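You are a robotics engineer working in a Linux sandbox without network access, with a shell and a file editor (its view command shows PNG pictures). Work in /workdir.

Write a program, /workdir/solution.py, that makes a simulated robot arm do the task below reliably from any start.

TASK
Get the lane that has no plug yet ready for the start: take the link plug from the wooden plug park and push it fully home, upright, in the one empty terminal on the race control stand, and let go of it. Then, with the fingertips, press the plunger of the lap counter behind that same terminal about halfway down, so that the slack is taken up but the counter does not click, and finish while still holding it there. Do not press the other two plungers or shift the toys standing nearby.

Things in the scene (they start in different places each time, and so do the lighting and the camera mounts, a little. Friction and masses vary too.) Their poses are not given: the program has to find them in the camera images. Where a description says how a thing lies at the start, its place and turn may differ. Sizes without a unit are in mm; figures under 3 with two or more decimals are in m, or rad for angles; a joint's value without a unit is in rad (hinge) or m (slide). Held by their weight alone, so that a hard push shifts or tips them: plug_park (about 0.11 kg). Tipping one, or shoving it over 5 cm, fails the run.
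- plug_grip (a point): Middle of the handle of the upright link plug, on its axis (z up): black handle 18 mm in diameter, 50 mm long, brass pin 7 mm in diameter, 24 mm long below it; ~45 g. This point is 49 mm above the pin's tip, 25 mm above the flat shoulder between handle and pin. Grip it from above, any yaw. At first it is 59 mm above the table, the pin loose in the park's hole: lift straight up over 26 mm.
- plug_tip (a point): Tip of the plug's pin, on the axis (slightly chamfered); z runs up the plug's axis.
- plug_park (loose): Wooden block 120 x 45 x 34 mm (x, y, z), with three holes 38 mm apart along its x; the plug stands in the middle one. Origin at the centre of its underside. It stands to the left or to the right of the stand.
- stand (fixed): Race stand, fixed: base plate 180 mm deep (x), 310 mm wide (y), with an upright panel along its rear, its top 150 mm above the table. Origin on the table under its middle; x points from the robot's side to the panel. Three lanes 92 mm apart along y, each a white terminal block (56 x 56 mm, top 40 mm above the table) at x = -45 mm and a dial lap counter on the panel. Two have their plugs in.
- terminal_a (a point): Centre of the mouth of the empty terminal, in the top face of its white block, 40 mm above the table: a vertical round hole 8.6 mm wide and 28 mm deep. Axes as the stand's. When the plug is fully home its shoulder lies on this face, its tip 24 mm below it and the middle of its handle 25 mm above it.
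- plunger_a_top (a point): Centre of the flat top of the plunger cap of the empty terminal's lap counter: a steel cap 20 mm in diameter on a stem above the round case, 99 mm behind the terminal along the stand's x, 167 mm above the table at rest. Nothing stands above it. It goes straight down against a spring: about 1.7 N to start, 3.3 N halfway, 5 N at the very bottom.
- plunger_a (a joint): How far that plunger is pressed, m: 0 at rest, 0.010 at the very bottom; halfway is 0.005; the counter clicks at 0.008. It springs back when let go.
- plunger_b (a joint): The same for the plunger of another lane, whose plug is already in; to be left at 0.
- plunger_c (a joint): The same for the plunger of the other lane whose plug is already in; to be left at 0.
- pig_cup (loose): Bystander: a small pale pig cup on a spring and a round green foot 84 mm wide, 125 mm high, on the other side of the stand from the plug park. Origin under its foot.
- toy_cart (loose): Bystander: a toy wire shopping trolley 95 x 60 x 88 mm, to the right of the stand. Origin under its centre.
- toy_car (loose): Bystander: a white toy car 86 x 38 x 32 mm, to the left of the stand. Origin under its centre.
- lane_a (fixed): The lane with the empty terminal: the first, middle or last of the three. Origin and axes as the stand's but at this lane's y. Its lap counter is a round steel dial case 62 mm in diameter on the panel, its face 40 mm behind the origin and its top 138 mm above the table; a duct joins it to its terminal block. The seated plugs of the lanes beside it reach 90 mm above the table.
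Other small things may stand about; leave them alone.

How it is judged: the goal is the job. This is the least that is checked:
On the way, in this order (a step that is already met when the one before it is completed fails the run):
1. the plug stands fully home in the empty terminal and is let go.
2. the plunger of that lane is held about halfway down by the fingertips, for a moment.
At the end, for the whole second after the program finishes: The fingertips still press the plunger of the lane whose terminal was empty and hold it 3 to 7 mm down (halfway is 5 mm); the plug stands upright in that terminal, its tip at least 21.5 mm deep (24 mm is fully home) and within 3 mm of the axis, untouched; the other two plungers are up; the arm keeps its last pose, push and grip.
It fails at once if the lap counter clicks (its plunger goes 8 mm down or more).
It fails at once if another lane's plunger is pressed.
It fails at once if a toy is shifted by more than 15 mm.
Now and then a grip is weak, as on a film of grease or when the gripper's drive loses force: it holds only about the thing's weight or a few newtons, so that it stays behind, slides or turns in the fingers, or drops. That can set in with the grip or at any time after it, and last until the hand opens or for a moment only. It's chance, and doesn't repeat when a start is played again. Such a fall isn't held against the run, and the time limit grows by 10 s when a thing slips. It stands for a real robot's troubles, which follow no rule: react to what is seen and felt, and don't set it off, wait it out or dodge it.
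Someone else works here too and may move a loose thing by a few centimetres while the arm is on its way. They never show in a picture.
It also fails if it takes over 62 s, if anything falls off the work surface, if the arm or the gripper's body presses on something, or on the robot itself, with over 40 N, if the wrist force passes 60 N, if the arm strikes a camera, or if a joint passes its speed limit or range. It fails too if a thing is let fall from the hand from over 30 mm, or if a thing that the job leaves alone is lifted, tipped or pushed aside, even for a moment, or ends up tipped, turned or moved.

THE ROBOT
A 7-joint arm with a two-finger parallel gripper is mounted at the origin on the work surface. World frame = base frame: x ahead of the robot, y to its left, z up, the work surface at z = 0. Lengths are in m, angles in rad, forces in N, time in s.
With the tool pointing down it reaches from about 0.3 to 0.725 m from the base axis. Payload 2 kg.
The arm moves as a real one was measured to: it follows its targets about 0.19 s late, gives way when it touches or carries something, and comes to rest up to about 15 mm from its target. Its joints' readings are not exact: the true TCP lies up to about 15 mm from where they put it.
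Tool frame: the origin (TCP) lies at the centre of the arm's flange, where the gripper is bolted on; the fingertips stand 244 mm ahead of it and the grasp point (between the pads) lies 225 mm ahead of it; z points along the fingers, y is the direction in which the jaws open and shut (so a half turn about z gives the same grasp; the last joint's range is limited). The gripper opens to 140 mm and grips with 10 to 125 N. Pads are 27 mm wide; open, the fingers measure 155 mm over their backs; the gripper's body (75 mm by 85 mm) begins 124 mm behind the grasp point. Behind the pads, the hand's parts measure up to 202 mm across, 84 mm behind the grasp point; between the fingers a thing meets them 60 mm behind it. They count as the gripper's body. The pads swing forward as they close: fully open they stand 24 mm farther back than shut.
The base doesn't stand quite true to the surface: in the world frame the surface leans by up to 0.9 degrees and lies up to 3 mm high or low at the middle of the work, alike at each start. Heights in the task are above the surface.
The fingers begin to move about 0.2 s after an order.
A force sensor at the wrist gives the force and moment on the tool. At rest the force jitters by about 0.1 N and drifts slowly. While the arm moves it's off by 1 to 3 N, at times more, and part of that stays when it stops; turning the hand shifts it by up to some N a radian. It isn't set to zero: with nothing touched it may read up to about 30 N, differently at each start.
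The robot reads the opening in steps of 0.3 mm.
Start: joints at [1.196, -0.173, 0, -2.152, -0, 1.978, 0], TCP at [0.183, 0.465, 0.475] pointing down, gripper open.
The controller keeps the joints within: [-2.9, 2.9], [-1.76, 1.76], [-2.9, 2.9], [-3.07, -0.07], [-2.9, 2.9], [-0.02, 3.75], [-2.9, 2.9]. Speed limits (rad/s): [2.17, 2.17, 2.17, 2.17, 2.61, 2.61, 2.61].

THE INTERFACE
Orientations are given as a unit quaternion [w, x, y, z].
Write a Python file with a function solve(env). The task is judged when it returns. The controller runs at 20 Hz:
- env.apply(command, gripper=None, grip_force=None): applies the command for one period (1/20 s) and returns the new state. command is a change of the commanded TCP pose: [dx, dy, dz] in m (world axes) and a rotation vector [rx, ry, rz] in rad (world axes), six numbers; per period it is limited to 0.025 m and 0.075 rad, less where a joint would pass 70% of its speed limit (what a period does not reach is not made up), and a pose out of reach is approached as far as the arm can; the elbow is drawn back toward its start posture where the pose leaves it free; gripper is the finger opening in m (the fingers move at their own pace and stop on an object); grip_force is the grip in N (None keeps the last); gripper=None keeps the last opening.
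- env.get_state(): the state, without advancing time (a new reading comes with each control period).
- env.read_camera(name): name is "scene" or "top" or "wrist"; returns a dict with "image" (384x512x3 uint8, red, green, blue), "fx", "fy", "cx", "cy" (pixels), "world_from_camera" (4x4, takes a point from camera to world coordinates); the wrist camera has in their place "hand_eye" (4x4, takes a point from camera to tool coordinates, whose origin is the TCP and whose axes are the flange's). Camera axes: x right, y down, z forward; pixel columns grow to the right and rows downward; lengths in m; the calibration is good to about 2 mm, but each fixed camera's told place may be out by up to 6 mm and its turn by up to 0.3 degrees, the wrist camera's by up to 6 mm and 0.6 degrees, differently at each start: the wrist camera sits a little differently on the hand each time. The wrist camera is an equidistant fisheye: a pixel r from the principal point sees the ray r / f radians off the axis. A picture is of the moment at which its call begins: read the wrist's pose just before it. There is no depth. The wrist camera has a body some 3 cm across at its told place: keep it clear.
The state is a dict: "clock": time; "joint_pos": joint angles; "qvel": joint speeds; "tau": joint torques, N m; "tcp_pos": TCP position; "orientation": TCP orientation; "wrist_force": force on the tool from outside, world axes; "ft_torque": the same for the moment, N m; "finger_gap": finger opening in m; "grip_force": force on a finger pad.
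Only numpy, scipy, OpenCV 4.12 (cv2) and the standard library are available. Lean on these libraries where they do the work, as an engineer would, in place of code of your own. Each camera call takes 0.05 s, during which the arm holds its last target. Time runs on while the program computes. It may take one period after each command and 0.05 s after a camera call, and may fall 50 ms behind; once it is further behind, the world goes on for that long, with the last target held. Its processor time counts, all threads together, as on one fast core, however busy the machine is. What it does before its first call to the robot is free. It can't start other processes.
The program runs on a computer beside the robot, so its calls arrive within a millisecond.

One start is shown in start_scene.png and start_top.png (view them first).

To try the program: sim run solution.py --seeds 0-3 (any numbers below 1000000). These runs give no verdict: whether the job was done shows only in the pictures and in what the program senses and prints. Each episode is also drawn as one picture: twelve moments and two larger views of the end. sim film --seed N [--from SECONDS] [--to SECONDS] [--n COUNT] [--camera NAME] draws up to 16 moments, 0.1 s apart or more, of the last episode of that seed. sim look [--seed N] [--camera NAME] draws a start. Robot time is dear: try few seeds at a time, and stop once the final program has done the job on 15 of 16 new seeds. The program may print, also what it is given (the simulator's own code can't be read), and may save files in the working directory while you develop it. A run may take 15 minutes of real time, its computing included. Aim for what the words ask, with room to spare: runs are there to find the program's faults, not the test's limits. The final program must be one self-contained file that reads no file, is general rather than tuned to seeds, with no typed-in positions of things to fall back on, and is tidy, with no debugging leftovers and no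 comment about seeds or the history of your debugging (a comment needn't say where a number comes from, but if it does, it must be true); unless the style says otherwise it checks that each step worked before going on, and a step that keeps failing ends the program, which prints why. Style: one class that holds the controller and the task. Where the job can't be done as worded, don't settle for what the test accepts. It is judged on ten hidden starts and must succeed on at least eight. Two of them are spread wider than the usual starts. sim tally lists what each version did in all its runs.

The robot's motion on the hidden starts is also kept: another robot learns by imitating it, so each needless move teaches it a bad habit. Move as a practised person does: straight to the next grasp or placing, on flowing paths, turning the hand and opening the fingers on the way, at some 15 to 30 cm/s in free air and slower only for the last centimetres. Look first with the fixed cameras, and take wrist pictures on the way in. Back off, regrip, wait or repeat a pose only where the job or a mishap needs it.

View /workdir/start_scene.png

View /workdir/start_top.png

```bash
cd /workdir; ls -la; sim --help; sim run --help; sim look --help; sim film --help; nproc; python3 -c "import cv2,scipy,numpy;print(cv2.__version__,scipy.__version__,numpy.__version__)"
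```

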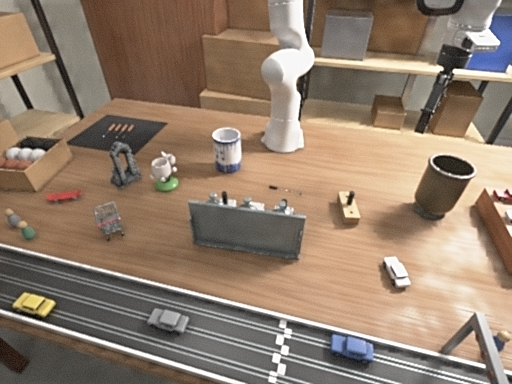

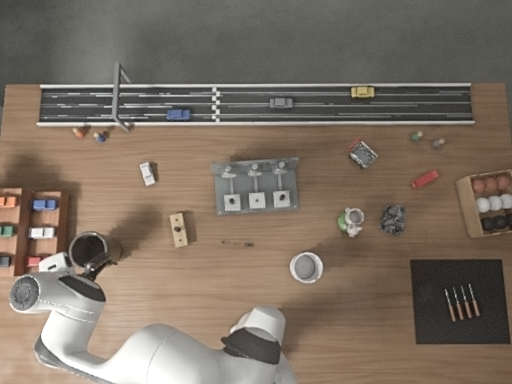

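```text
total 592
drwxr-xr-x  3 agent agent   4096 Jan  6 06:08 .
drwxr-xr-x 23 root  root    4096 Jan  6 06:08 ..
drwxr-xr-x  2 agent agent   4096 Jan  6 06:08 pics
-rw-r--r--  1 agent agent 325489 Jan  1  1970 start_scene.png
-rw-r--r--  1 agent agent 262868 Jan  1  1970 start_top.png
usage: sim [-h] {run,look,film,tally} ...

positional arguments:
  {run,look,film,tally}

options:
  -h, --help            show this help message and exit
usage: sim run [-h] [--seeds SEEDS] [--film] program

positional arguments:
  program

options:
  -h, --help     show this help message and exit
  --seeds SEEDS
  --film
usage: sim look [-h] [--seed SEED] [--camera CAMERA]

options:
  -h, --help       show this help message and exit
  --seed SEED
  --camera CAMERA
usage: sim film [-h] [--seed SEED] [--from START] [--to STOP] [--n N]
                [--camera CAMERA]

options:
  -h, --help       show this help message and exit
  --seed SEED
  --from START
  --to STOP
  --n N
  --camera CAMERA
4
4.12.0 1.16.1 2.3.5
```

```bash
cd /workdir; mkdir -p d; cat > grab.py <<'E'
import pickle, numpy as np, os, glob
def solve(env):
    s=env.get_state()
    c={n:env.read_camera(n) for n in ("scene","top","wrist")}
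    k=len(glob.glob('d/start_*.pkl'))
    import time
    pickle.dump((s,c),open('d/start_%d_%d.pkl'%(k,os.getpid()),'wb'))
    np.set_printoptions(precision=4,suppress=True)
    print(k,os.getpid())
    if k<1:
        print(s)
        for n in c: print(n,{a:b for a,b in c[n].items() if a!='image'})
E
sim run grab.py --seeds 0-7; ls d pics
```

```text
seed 0: ran (1.45 s)
  peaks (forces smoothed over 0.04 s; joint_speed as a share of its limit): {'wrist_N': 0.05, 'joint_speed': 0.0}
  printed:
    2 880
seed 1: ran (1.45 s)
  peaks (forces smoothed over 0.04 s; joint_speed as a share of its limit): {'wrist_N': 0.05, 'joint_speed': 0.0}
  printed:
    1 882
seed 2: ran (1.45 s)
  peaks (forces smoothed over 0.04 s; joint_speed as a share of its limit): {'wrist_N': 0.05, 'joint_speed': 0.0}
  printed:
    3 885
seed 3: ran (1.45 s)
  peaks (forces smoothed over 0.04 s; joint_speed as a share of its limit): {'wrist_N': 0.05, 'joint_speed': 0.0}
  printed:
    0 884
    {'clock': 0.0, 'joint_pos': array([ 1.196 , -0.1742, -0.0004, -2.151 ,  0.    ,  1.9786,  0.    ]), 'qvel': array([ 0.0002,  0.001 , -0.0006, -0.0013, -0.0001, -0.002 , -0.    ]), 'tau': array([  0.3502, -24.9808,   0.2249,  23.6907,   0.6762,   2.5084,
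            -0.0372]), 'tcp_pos': array([0.1833, 0.4653, 0.4758]), 'orientation': array([-0.0005,  0.8266,  0.5628,  0.0007]), 'wrist_force': array([ 6.5998, -0.0021,  0.6641]), 'ft_torque': array([ 0.0023, -0.0911, -0.0496]), 'grip_force': 0.0, 'finger_gap': 0.139988}
    scene {'fx': 294.71587506069625, 'fy': 294.71587506069625, 'cx': 254.69075725977189, 'cy': 191.25841336203584, 'world_from_camera': array([[-0.2242,  0.6389, -0.7359,  1.1228],
           [ 0.9744,  0.1319, -0.1823,  0.1555],
           [-0.0194, -0.7579, -0.6521,  0.6711],
           [ 0.    ,  0.    ,  0.    ,  1.    ]])}
    top {'fx': 388.0271942970313, 'fy': 388.0271942970313, 'cx': 256.7413293909034, 'cy': 195.79642010385896, 'world_from_camera': array([[ 0.0232, -0.9884,  0.1503,  0.2602],
           [-0.9997, -0.0239, -0.003 ,  0.0244],
           [ 0.0065, -0.1502, -0.9886,  1.4632],
           [ 0.    ,  0.    ,  0.    ,  1.    ]])}
    wrist {'fx': 297.3186396354542, 'fy': 297.3186396354542, 'cx': 256.45718119168066, 'cy': 188.76611538664167, 'hand_eye': array([[ 0.0002,  0.9682,  0.2503, -0.0829],
           [-1.    ,  0.0002, -0.0001, -0.0077],
           [-0.0002, -0.2503,  0.9682,  0.0209],
           [ 0.    ,  0.    ,  0.    ,  1.    ]])}
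seed 4: ran (1.45 s)
  peaks (forces smoothed over 0.04 s; joint_speed as a share of its limit): {'wrist_N': 0.05, 'joint_speed': 0.0}
  printed:
    6 1485
seed 5: ran (1.45 s)
  peaks (forces smoothed over 0.04 s; joint_speed as a share of its limit): {'wrist_N': 0.05, 'joint_speed': 0.0}
  printed:
    4 1488
seed 6: ran (1.45 s)
  peaks (forces smoothed over 0.04 s; joint_speed as a share of its limit): {'wrist_N': 0.05, 'joint_speed': 0.0}
  printed:
    4 1491
seed 7: ran (1.45 s)
  peaks (forces smoothed over 0.04 s; joint_speed as a share of its limit): {'wrist_N': 0.05, 'joint_speed': 0.0}
  printed:
    7 1494
8 run
d:
start_0_884.pkl
start_1_882.pkl
start_2_880.pkl
start_3_885.pkl
start_4_1488.pkl
start_4_1491.pkl
start_6_1485.pkl
start_7_1494.pkl

pics:
```

```bash
cd /workdir; cd d; mv start_2_880.pkl s0.pkl; mv start_1_882.pkl s1.pkl; mv start_3_885.pkl s2.pkl; mv start_0_884.pkl s3.pkl; mv start_6_1485.pkl s4.pkl; mv start_4_1488.pkl s5.pkl; mv start_4_1491.pkl s6.pkl; mv start_7_1494.pkl s7.pkl; cd ..; cat > v.py <<'E'
import pickle,cv2,numpy as np
np.set_printoptions(precision=4,suppress=True)
D=[pickle.load(open(f'd/s{i}.pkl','rb')) for i in range(8)]
def mos(ims,n): return np.vstack([np.hstack(ims[i:i+n]) for i in range(0,len(ims),n)])
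cv2.imwrite('pics/top.png',mos([cv2.resize(c['top']['image'][110:300,110:400,::-1],None,fx=2.5,fy=2.5,interpolation=cv2.INTER_CUBIC) for s,c in D],2))
cv2.imwrite('pics/scene.png',mos([cv2.resize(c['scene']['image'][120:310,110:400,::-1],None,fx=2.5,fy=2.5,interpolation=cv2.INTER_CUBIC) for s,c in D],2))
cv2.imwrite('pics/wrist.png',mos([c['wrist']['image'][:,:,::-1] for s,c in D[:4]],2))
for s,c in D: print(c['top']['world_from_camera'][:3,3],c['scene']['world_from_camera'][:3,3],c['wrist']['hand_eye'][:3,2:].T.ravel(),c['wrist']['fx'])
E
python3 v.py
```

View /workdir/pics/top.png

View /workdir/pics/scene.png

View /workdir/pics/wrist.png

```text
[0.2534 0.0133 1.436 ] [1.1042 0.1649 0.6838] [ 0.2503 -0.0001  0.9682 -0.0829 -0.0077  0.0209] 297.3186396354542
[0.2358 0.0241 1.4568] [1.1073 0.1431 0.6457] [ 0.2503 -0.0001  0.9682 -0.0829 -0.0077  0.0209] 297.3186396354542
[0.2471 0.0412 1.462 ] [1.1236 0.1709 0.6696] [ 0.2503 -0.0001  0.9682 -0.0829 -0.0077  0.0209] 297.3186396354542
[0.2602 0.0244 1.4632] [1.1228 0.1555 0.6711] [ 0.2503 -0.0001  0.9682 -0.0829 -0.0077  0.0209] 297.3186396354542
[0.2368 0.0111 1.4603] [1.1204 0.1806 0.6704] [ 0.2503 -0.0001  0.9682 -0.0829 -0.0077  0.0209] 297.3186396354542
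[0.2458 0.0359 1.4478] [1.1106 0.1526 0.6698] [ 0.2503 -0.0001  0.9682 -0.0829 -0.0077  0.0209] 297.3186396354542
[0.2729 0.0099 1.4507] [1.1059 0.159  0.6764] [ 0.2503 -0.0001  0.9682 -0.0829 -0.0077  0.0209] 297.3186396354542
[0.2327 0.0145 1.4409] [1.0987 0.1473 0.6449] [ 0.2503 -0.0001  0.9682 -0.0829 -0.0077  0.0209] 297.3186396354542
```

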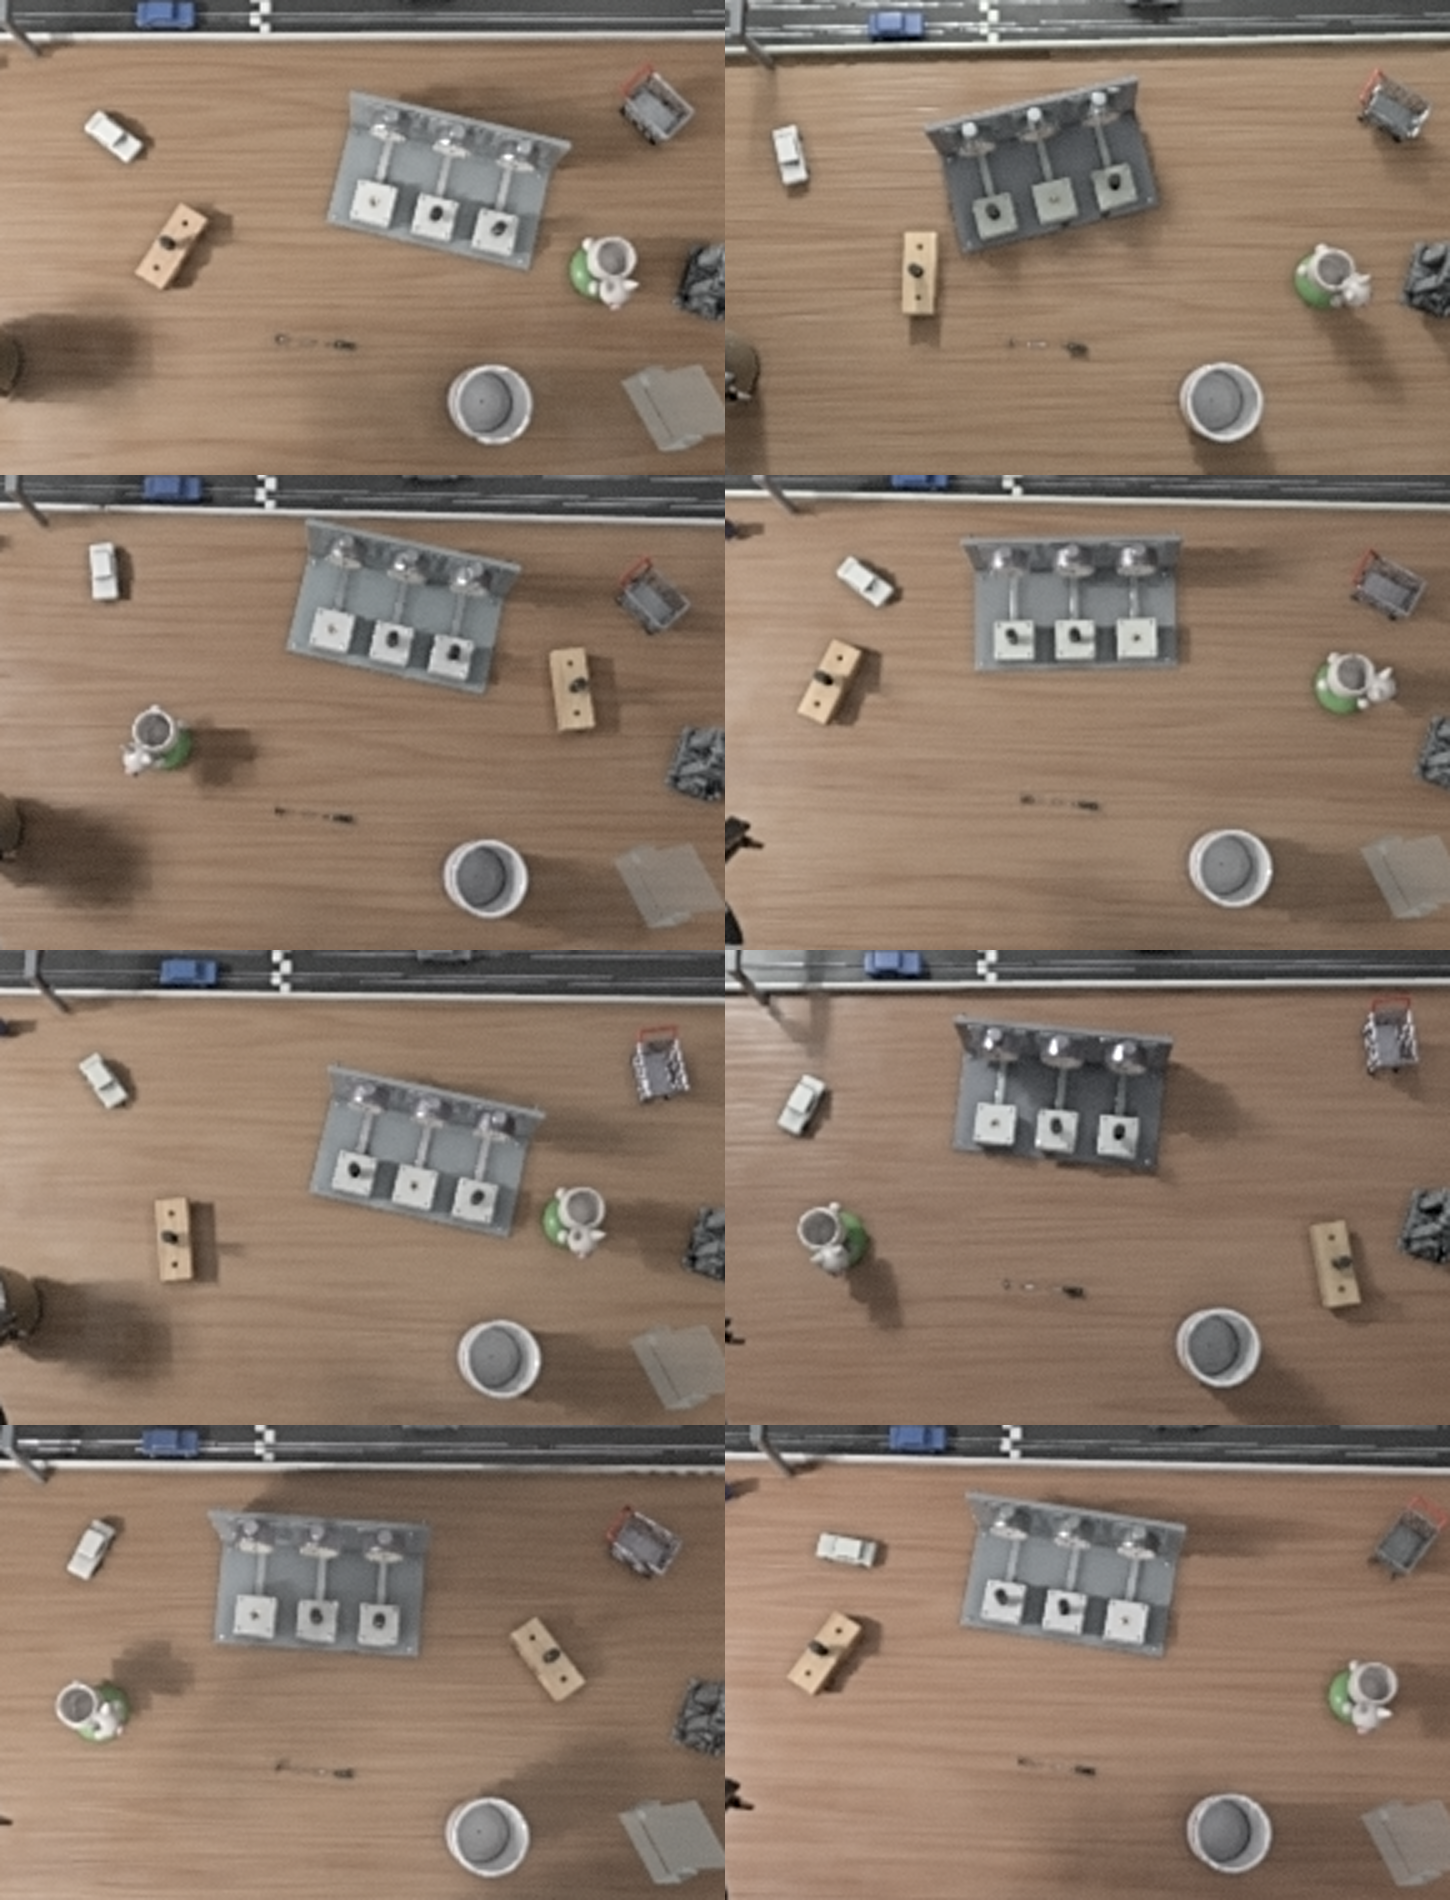

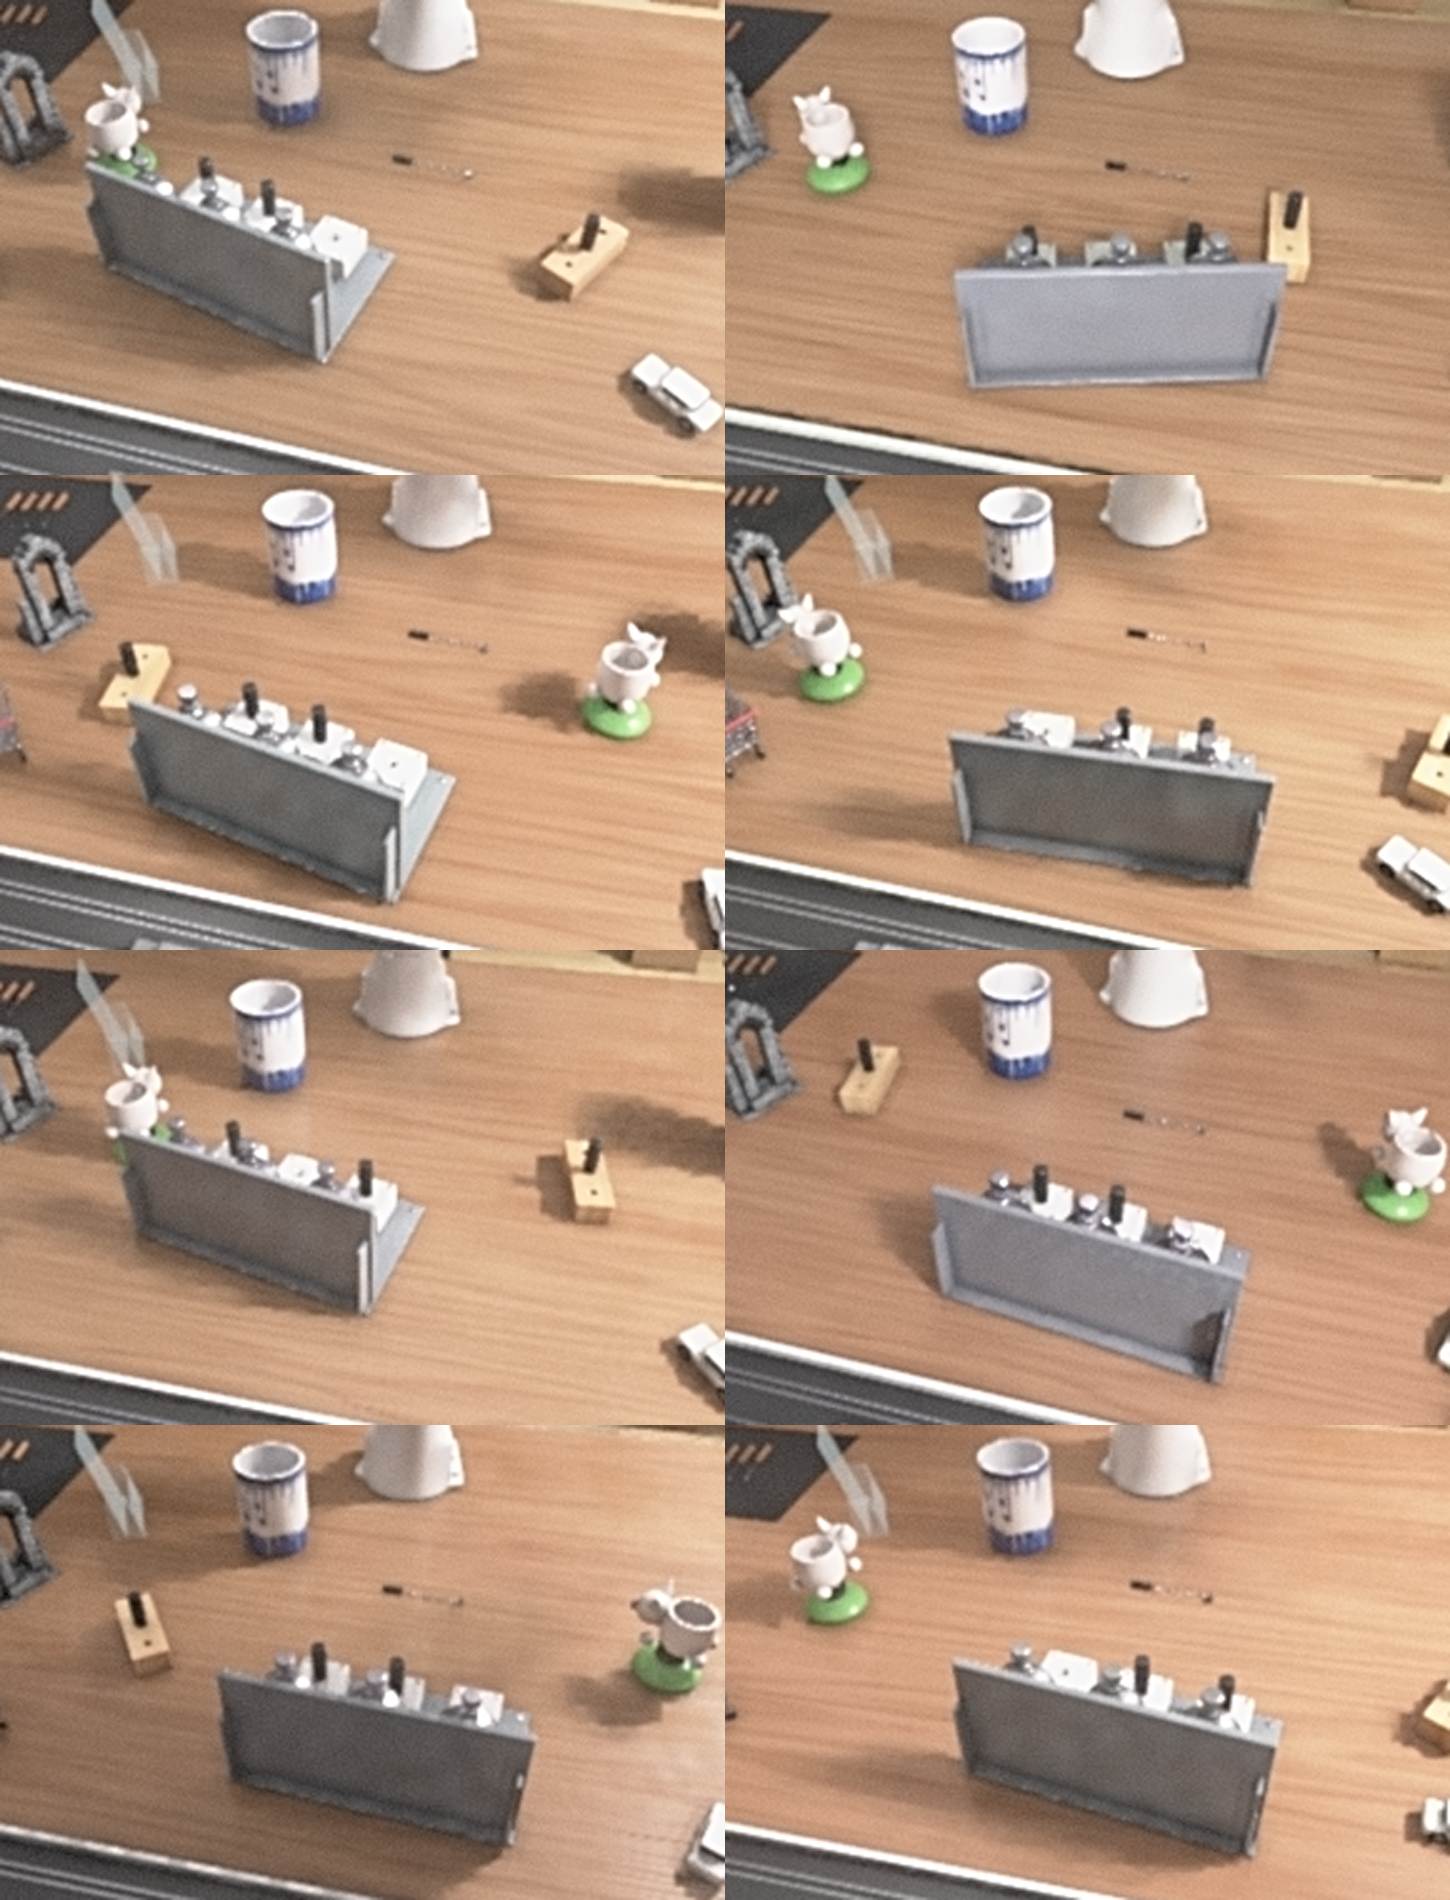

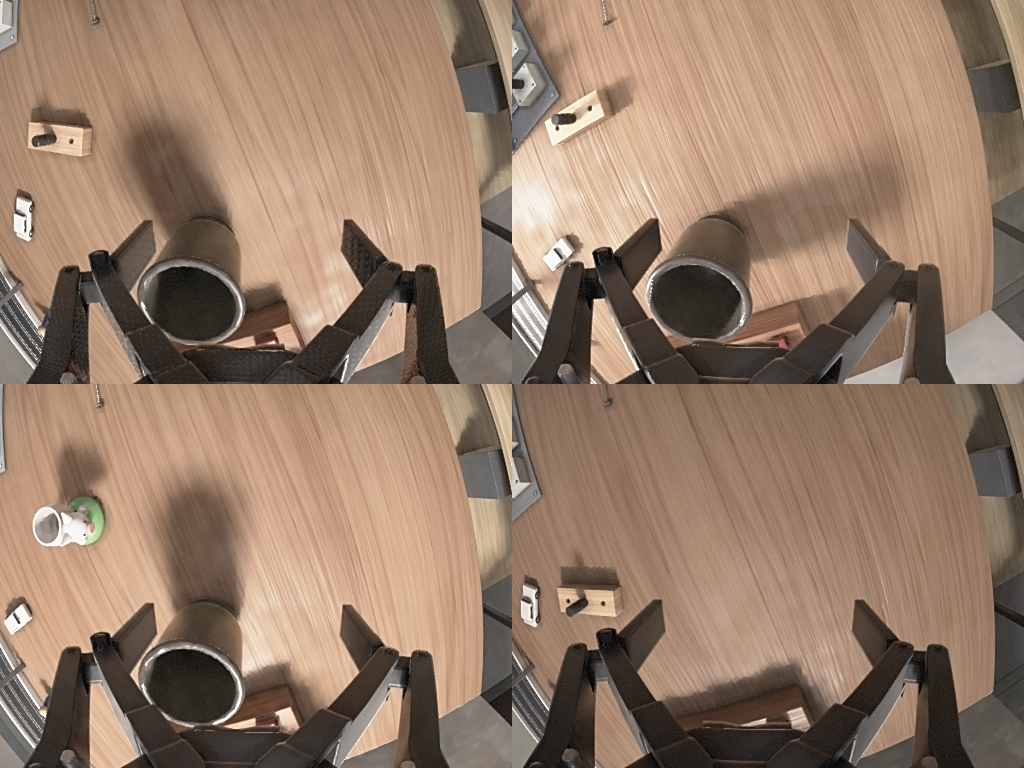

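```bash
cd /workdir; cat > coarse.py <<'E'
import numpy as np, cv2
def plan_view(cam,z,x0,y0,nx,ny,step):
    X,Y=np.meshgrid(x0+step*np.arange(nx),y0+step*np.arange(ny))
    T=np.linalg.inv(cam['world_from_camera'])
    P=np.stack([X,Y,np.full_like(X,z)],-1)@T[:3,:3].T+T[:3,3]
    u=cam['fx']*P[...,0]/P[...,2]+cam['cx']; v=cam['fy']*P[...,1]/P[...,2]+cam['cy']
    return cv2.remap(cam['image'],u.astype('f4'),v.astype('f4'),cv2.INTER_LINEAR).astype('f4')
def box(x,y,hx,hy,s): return np.clip((hx-abs(x))/s+.5,0,1)*np.clip((hy-abs(y))/s+.5,0,1)
def disc(x,y,r,s): return np.clip((r-np.hypot(x,y))/s+.5,0,1)
def grid(h,s,a):
    n=int(h/s); X,Y=np.meshgrid(*[s*np.arange(-n,n+1)]*2); c,si=np.cos(a),np.sin(a)
    return c*X+si*Y,-si*X+c*Y,n
def unit(t,m):
    t=(t-(t*m).sum()/m.sum())*m; return (t/np.linalg.norm(t)).astype('f4')
def ncc(im,t,m):
    m=m.astype('f4'); n=m.sum()
    f=lambda a,k: cv2.filter2D(a,-1,k)
    var=f(im*im,m)-f(im,m)**2/n
    return f(im,unit(t,m))/np.sqrt(np.maximum(var,0)+n*0.03**2)
S=.003;X0,Y0=.25,-.55
def find(cam):
    im=plan_view(cam,.037,X0,Y0,190,367,S)
    L=np.log(im.mean(2)+8); warm=(im[...,0]-im[...,2])/(im.sum(2)+20)
    best=(-9,)
    for a in np.radians(np.arange(-40,41,4)):
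        x,y,n=grid(.17,S,a)
        t=sum(box(x,y-k*.092,.028,.028,S) for k in(-1,0,1))
        m=box(x,y,.04,.145,S)*(1-sum(disc(x,y-k*.092,.02,S) for k in(-1,0,1)))
        r=ncc(L,t,m)-4*cv2.filter2D(warm,-1,(m/m.sum()).astype('f4'))
        _,v,_,p=cv2.minMaxLoc(r)
        if v>best[0]: best=(v,X0+S*p[0],Y0+S*p[1],a)
    st=best
    dark=[]
    for k in(-1,0,1):
        c=np.array([st[1]-np.sin(st[3])*k*.092-X0,st[2]+np.cos(st[3])*k*.092-Y0])/S
        p=cv2.getRectSubPix(L,(11,11),tuple(c)); dark.append(np.percentile(p,90)-np.percentile(p,12))
    best=(-9,)
    yel=(im[...,1]-im[...,2])/(im.sum(2)+20)
    for a in np.radians(np.arange(-90,90,7.5)):
        x,y,n=grid(.08,S,a)
        t=box(x,y,.06,.0225,S)-2*disc(x,y,.011,S)-disc(abs(x)-.038,y,.005,S)
        m=box(x,y,.068,.030,S)
        r=ncc(L,t,m)+ncc(yel*5,box(x,y,.06,.0225,S),m*(1-disc(x,y,.02,S)))
        _,v,_,p=cv2.minMaxLoc(r)
        if v>best[0]: best=(v,X0+S*p[0],Y0+S*p[1],a); rb=r
    cv2.circle(rb,(int((best[1]-X0)/S),int((best[2]-Y0)/S)),15,0,-1)
    return st,int(np.argmin(dark))-1,best,np.array(dark),rb.max()
if __name__=='__main__':
    import pickle,time
    np.set_printoptions(precision=3,suppress=True); cv2.setNumThreads(0)
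    for i in range(8):
        s,c=pickle.load(open(f'd/s{i}.pkl','rb')); t=time.time(); r=find(c['top']); print(np.array(r[0]),r[1],np.array(r[2]),r[3],r[4],time.time()-t)
E
python3 coarse.py
```

```text
[ 0.781  0.496 -0.103 -0.209] 1 [ 0.68   0.76   0.278 -1.571] [0.713 1.013 0.154] 0.6667801 0.6453123092651367
[0.899 0.52  0.068 0.209] 0 [ 0.612  0.751  0.299 -1.571] [0.811 0.152 0.725] 0.5785048 0.6369524002075195
[ 0.801  0.577 -0.04  -0.209] 1 [ 0.778  0.763 -0.046 -1.571] [1.055 0.921 0.165] 0.7541064 0.6408073902130127
[0.763 0.556 0.05  0.07 ] -1 [ 0.695  0.757  0.29  -1.571] [0.159 0.952 0.784] 0.6398872 0.6221907138824463
[ 0.803  0.469 -0.055 -0.209] 0 [ 0.703  0.751  0.281 -1.571] [0.871 0.16  1.076] 0.652102 0.6190509796142578
[ 0.829  0.544  0.05  -0.14 ] 1 [ 0.666  0.721  0.065 -1.571] [1.158 0.973 0.162] 0.62512326 0.6045360565185547
[ 0.783  0.529  0.068 -0.07 ] 1 [ 0.648  0.751  0.305 -1.571] [0.665 0.763 0.182] 0.6322396 0.618922233581543
[ 0.807  0.538  0.062 -0.14 ] -1 [ 0.76   0.736 -0.55  -1.571] [0.113 1.09  0.884] 0.6895596 0.6176486015319824
```

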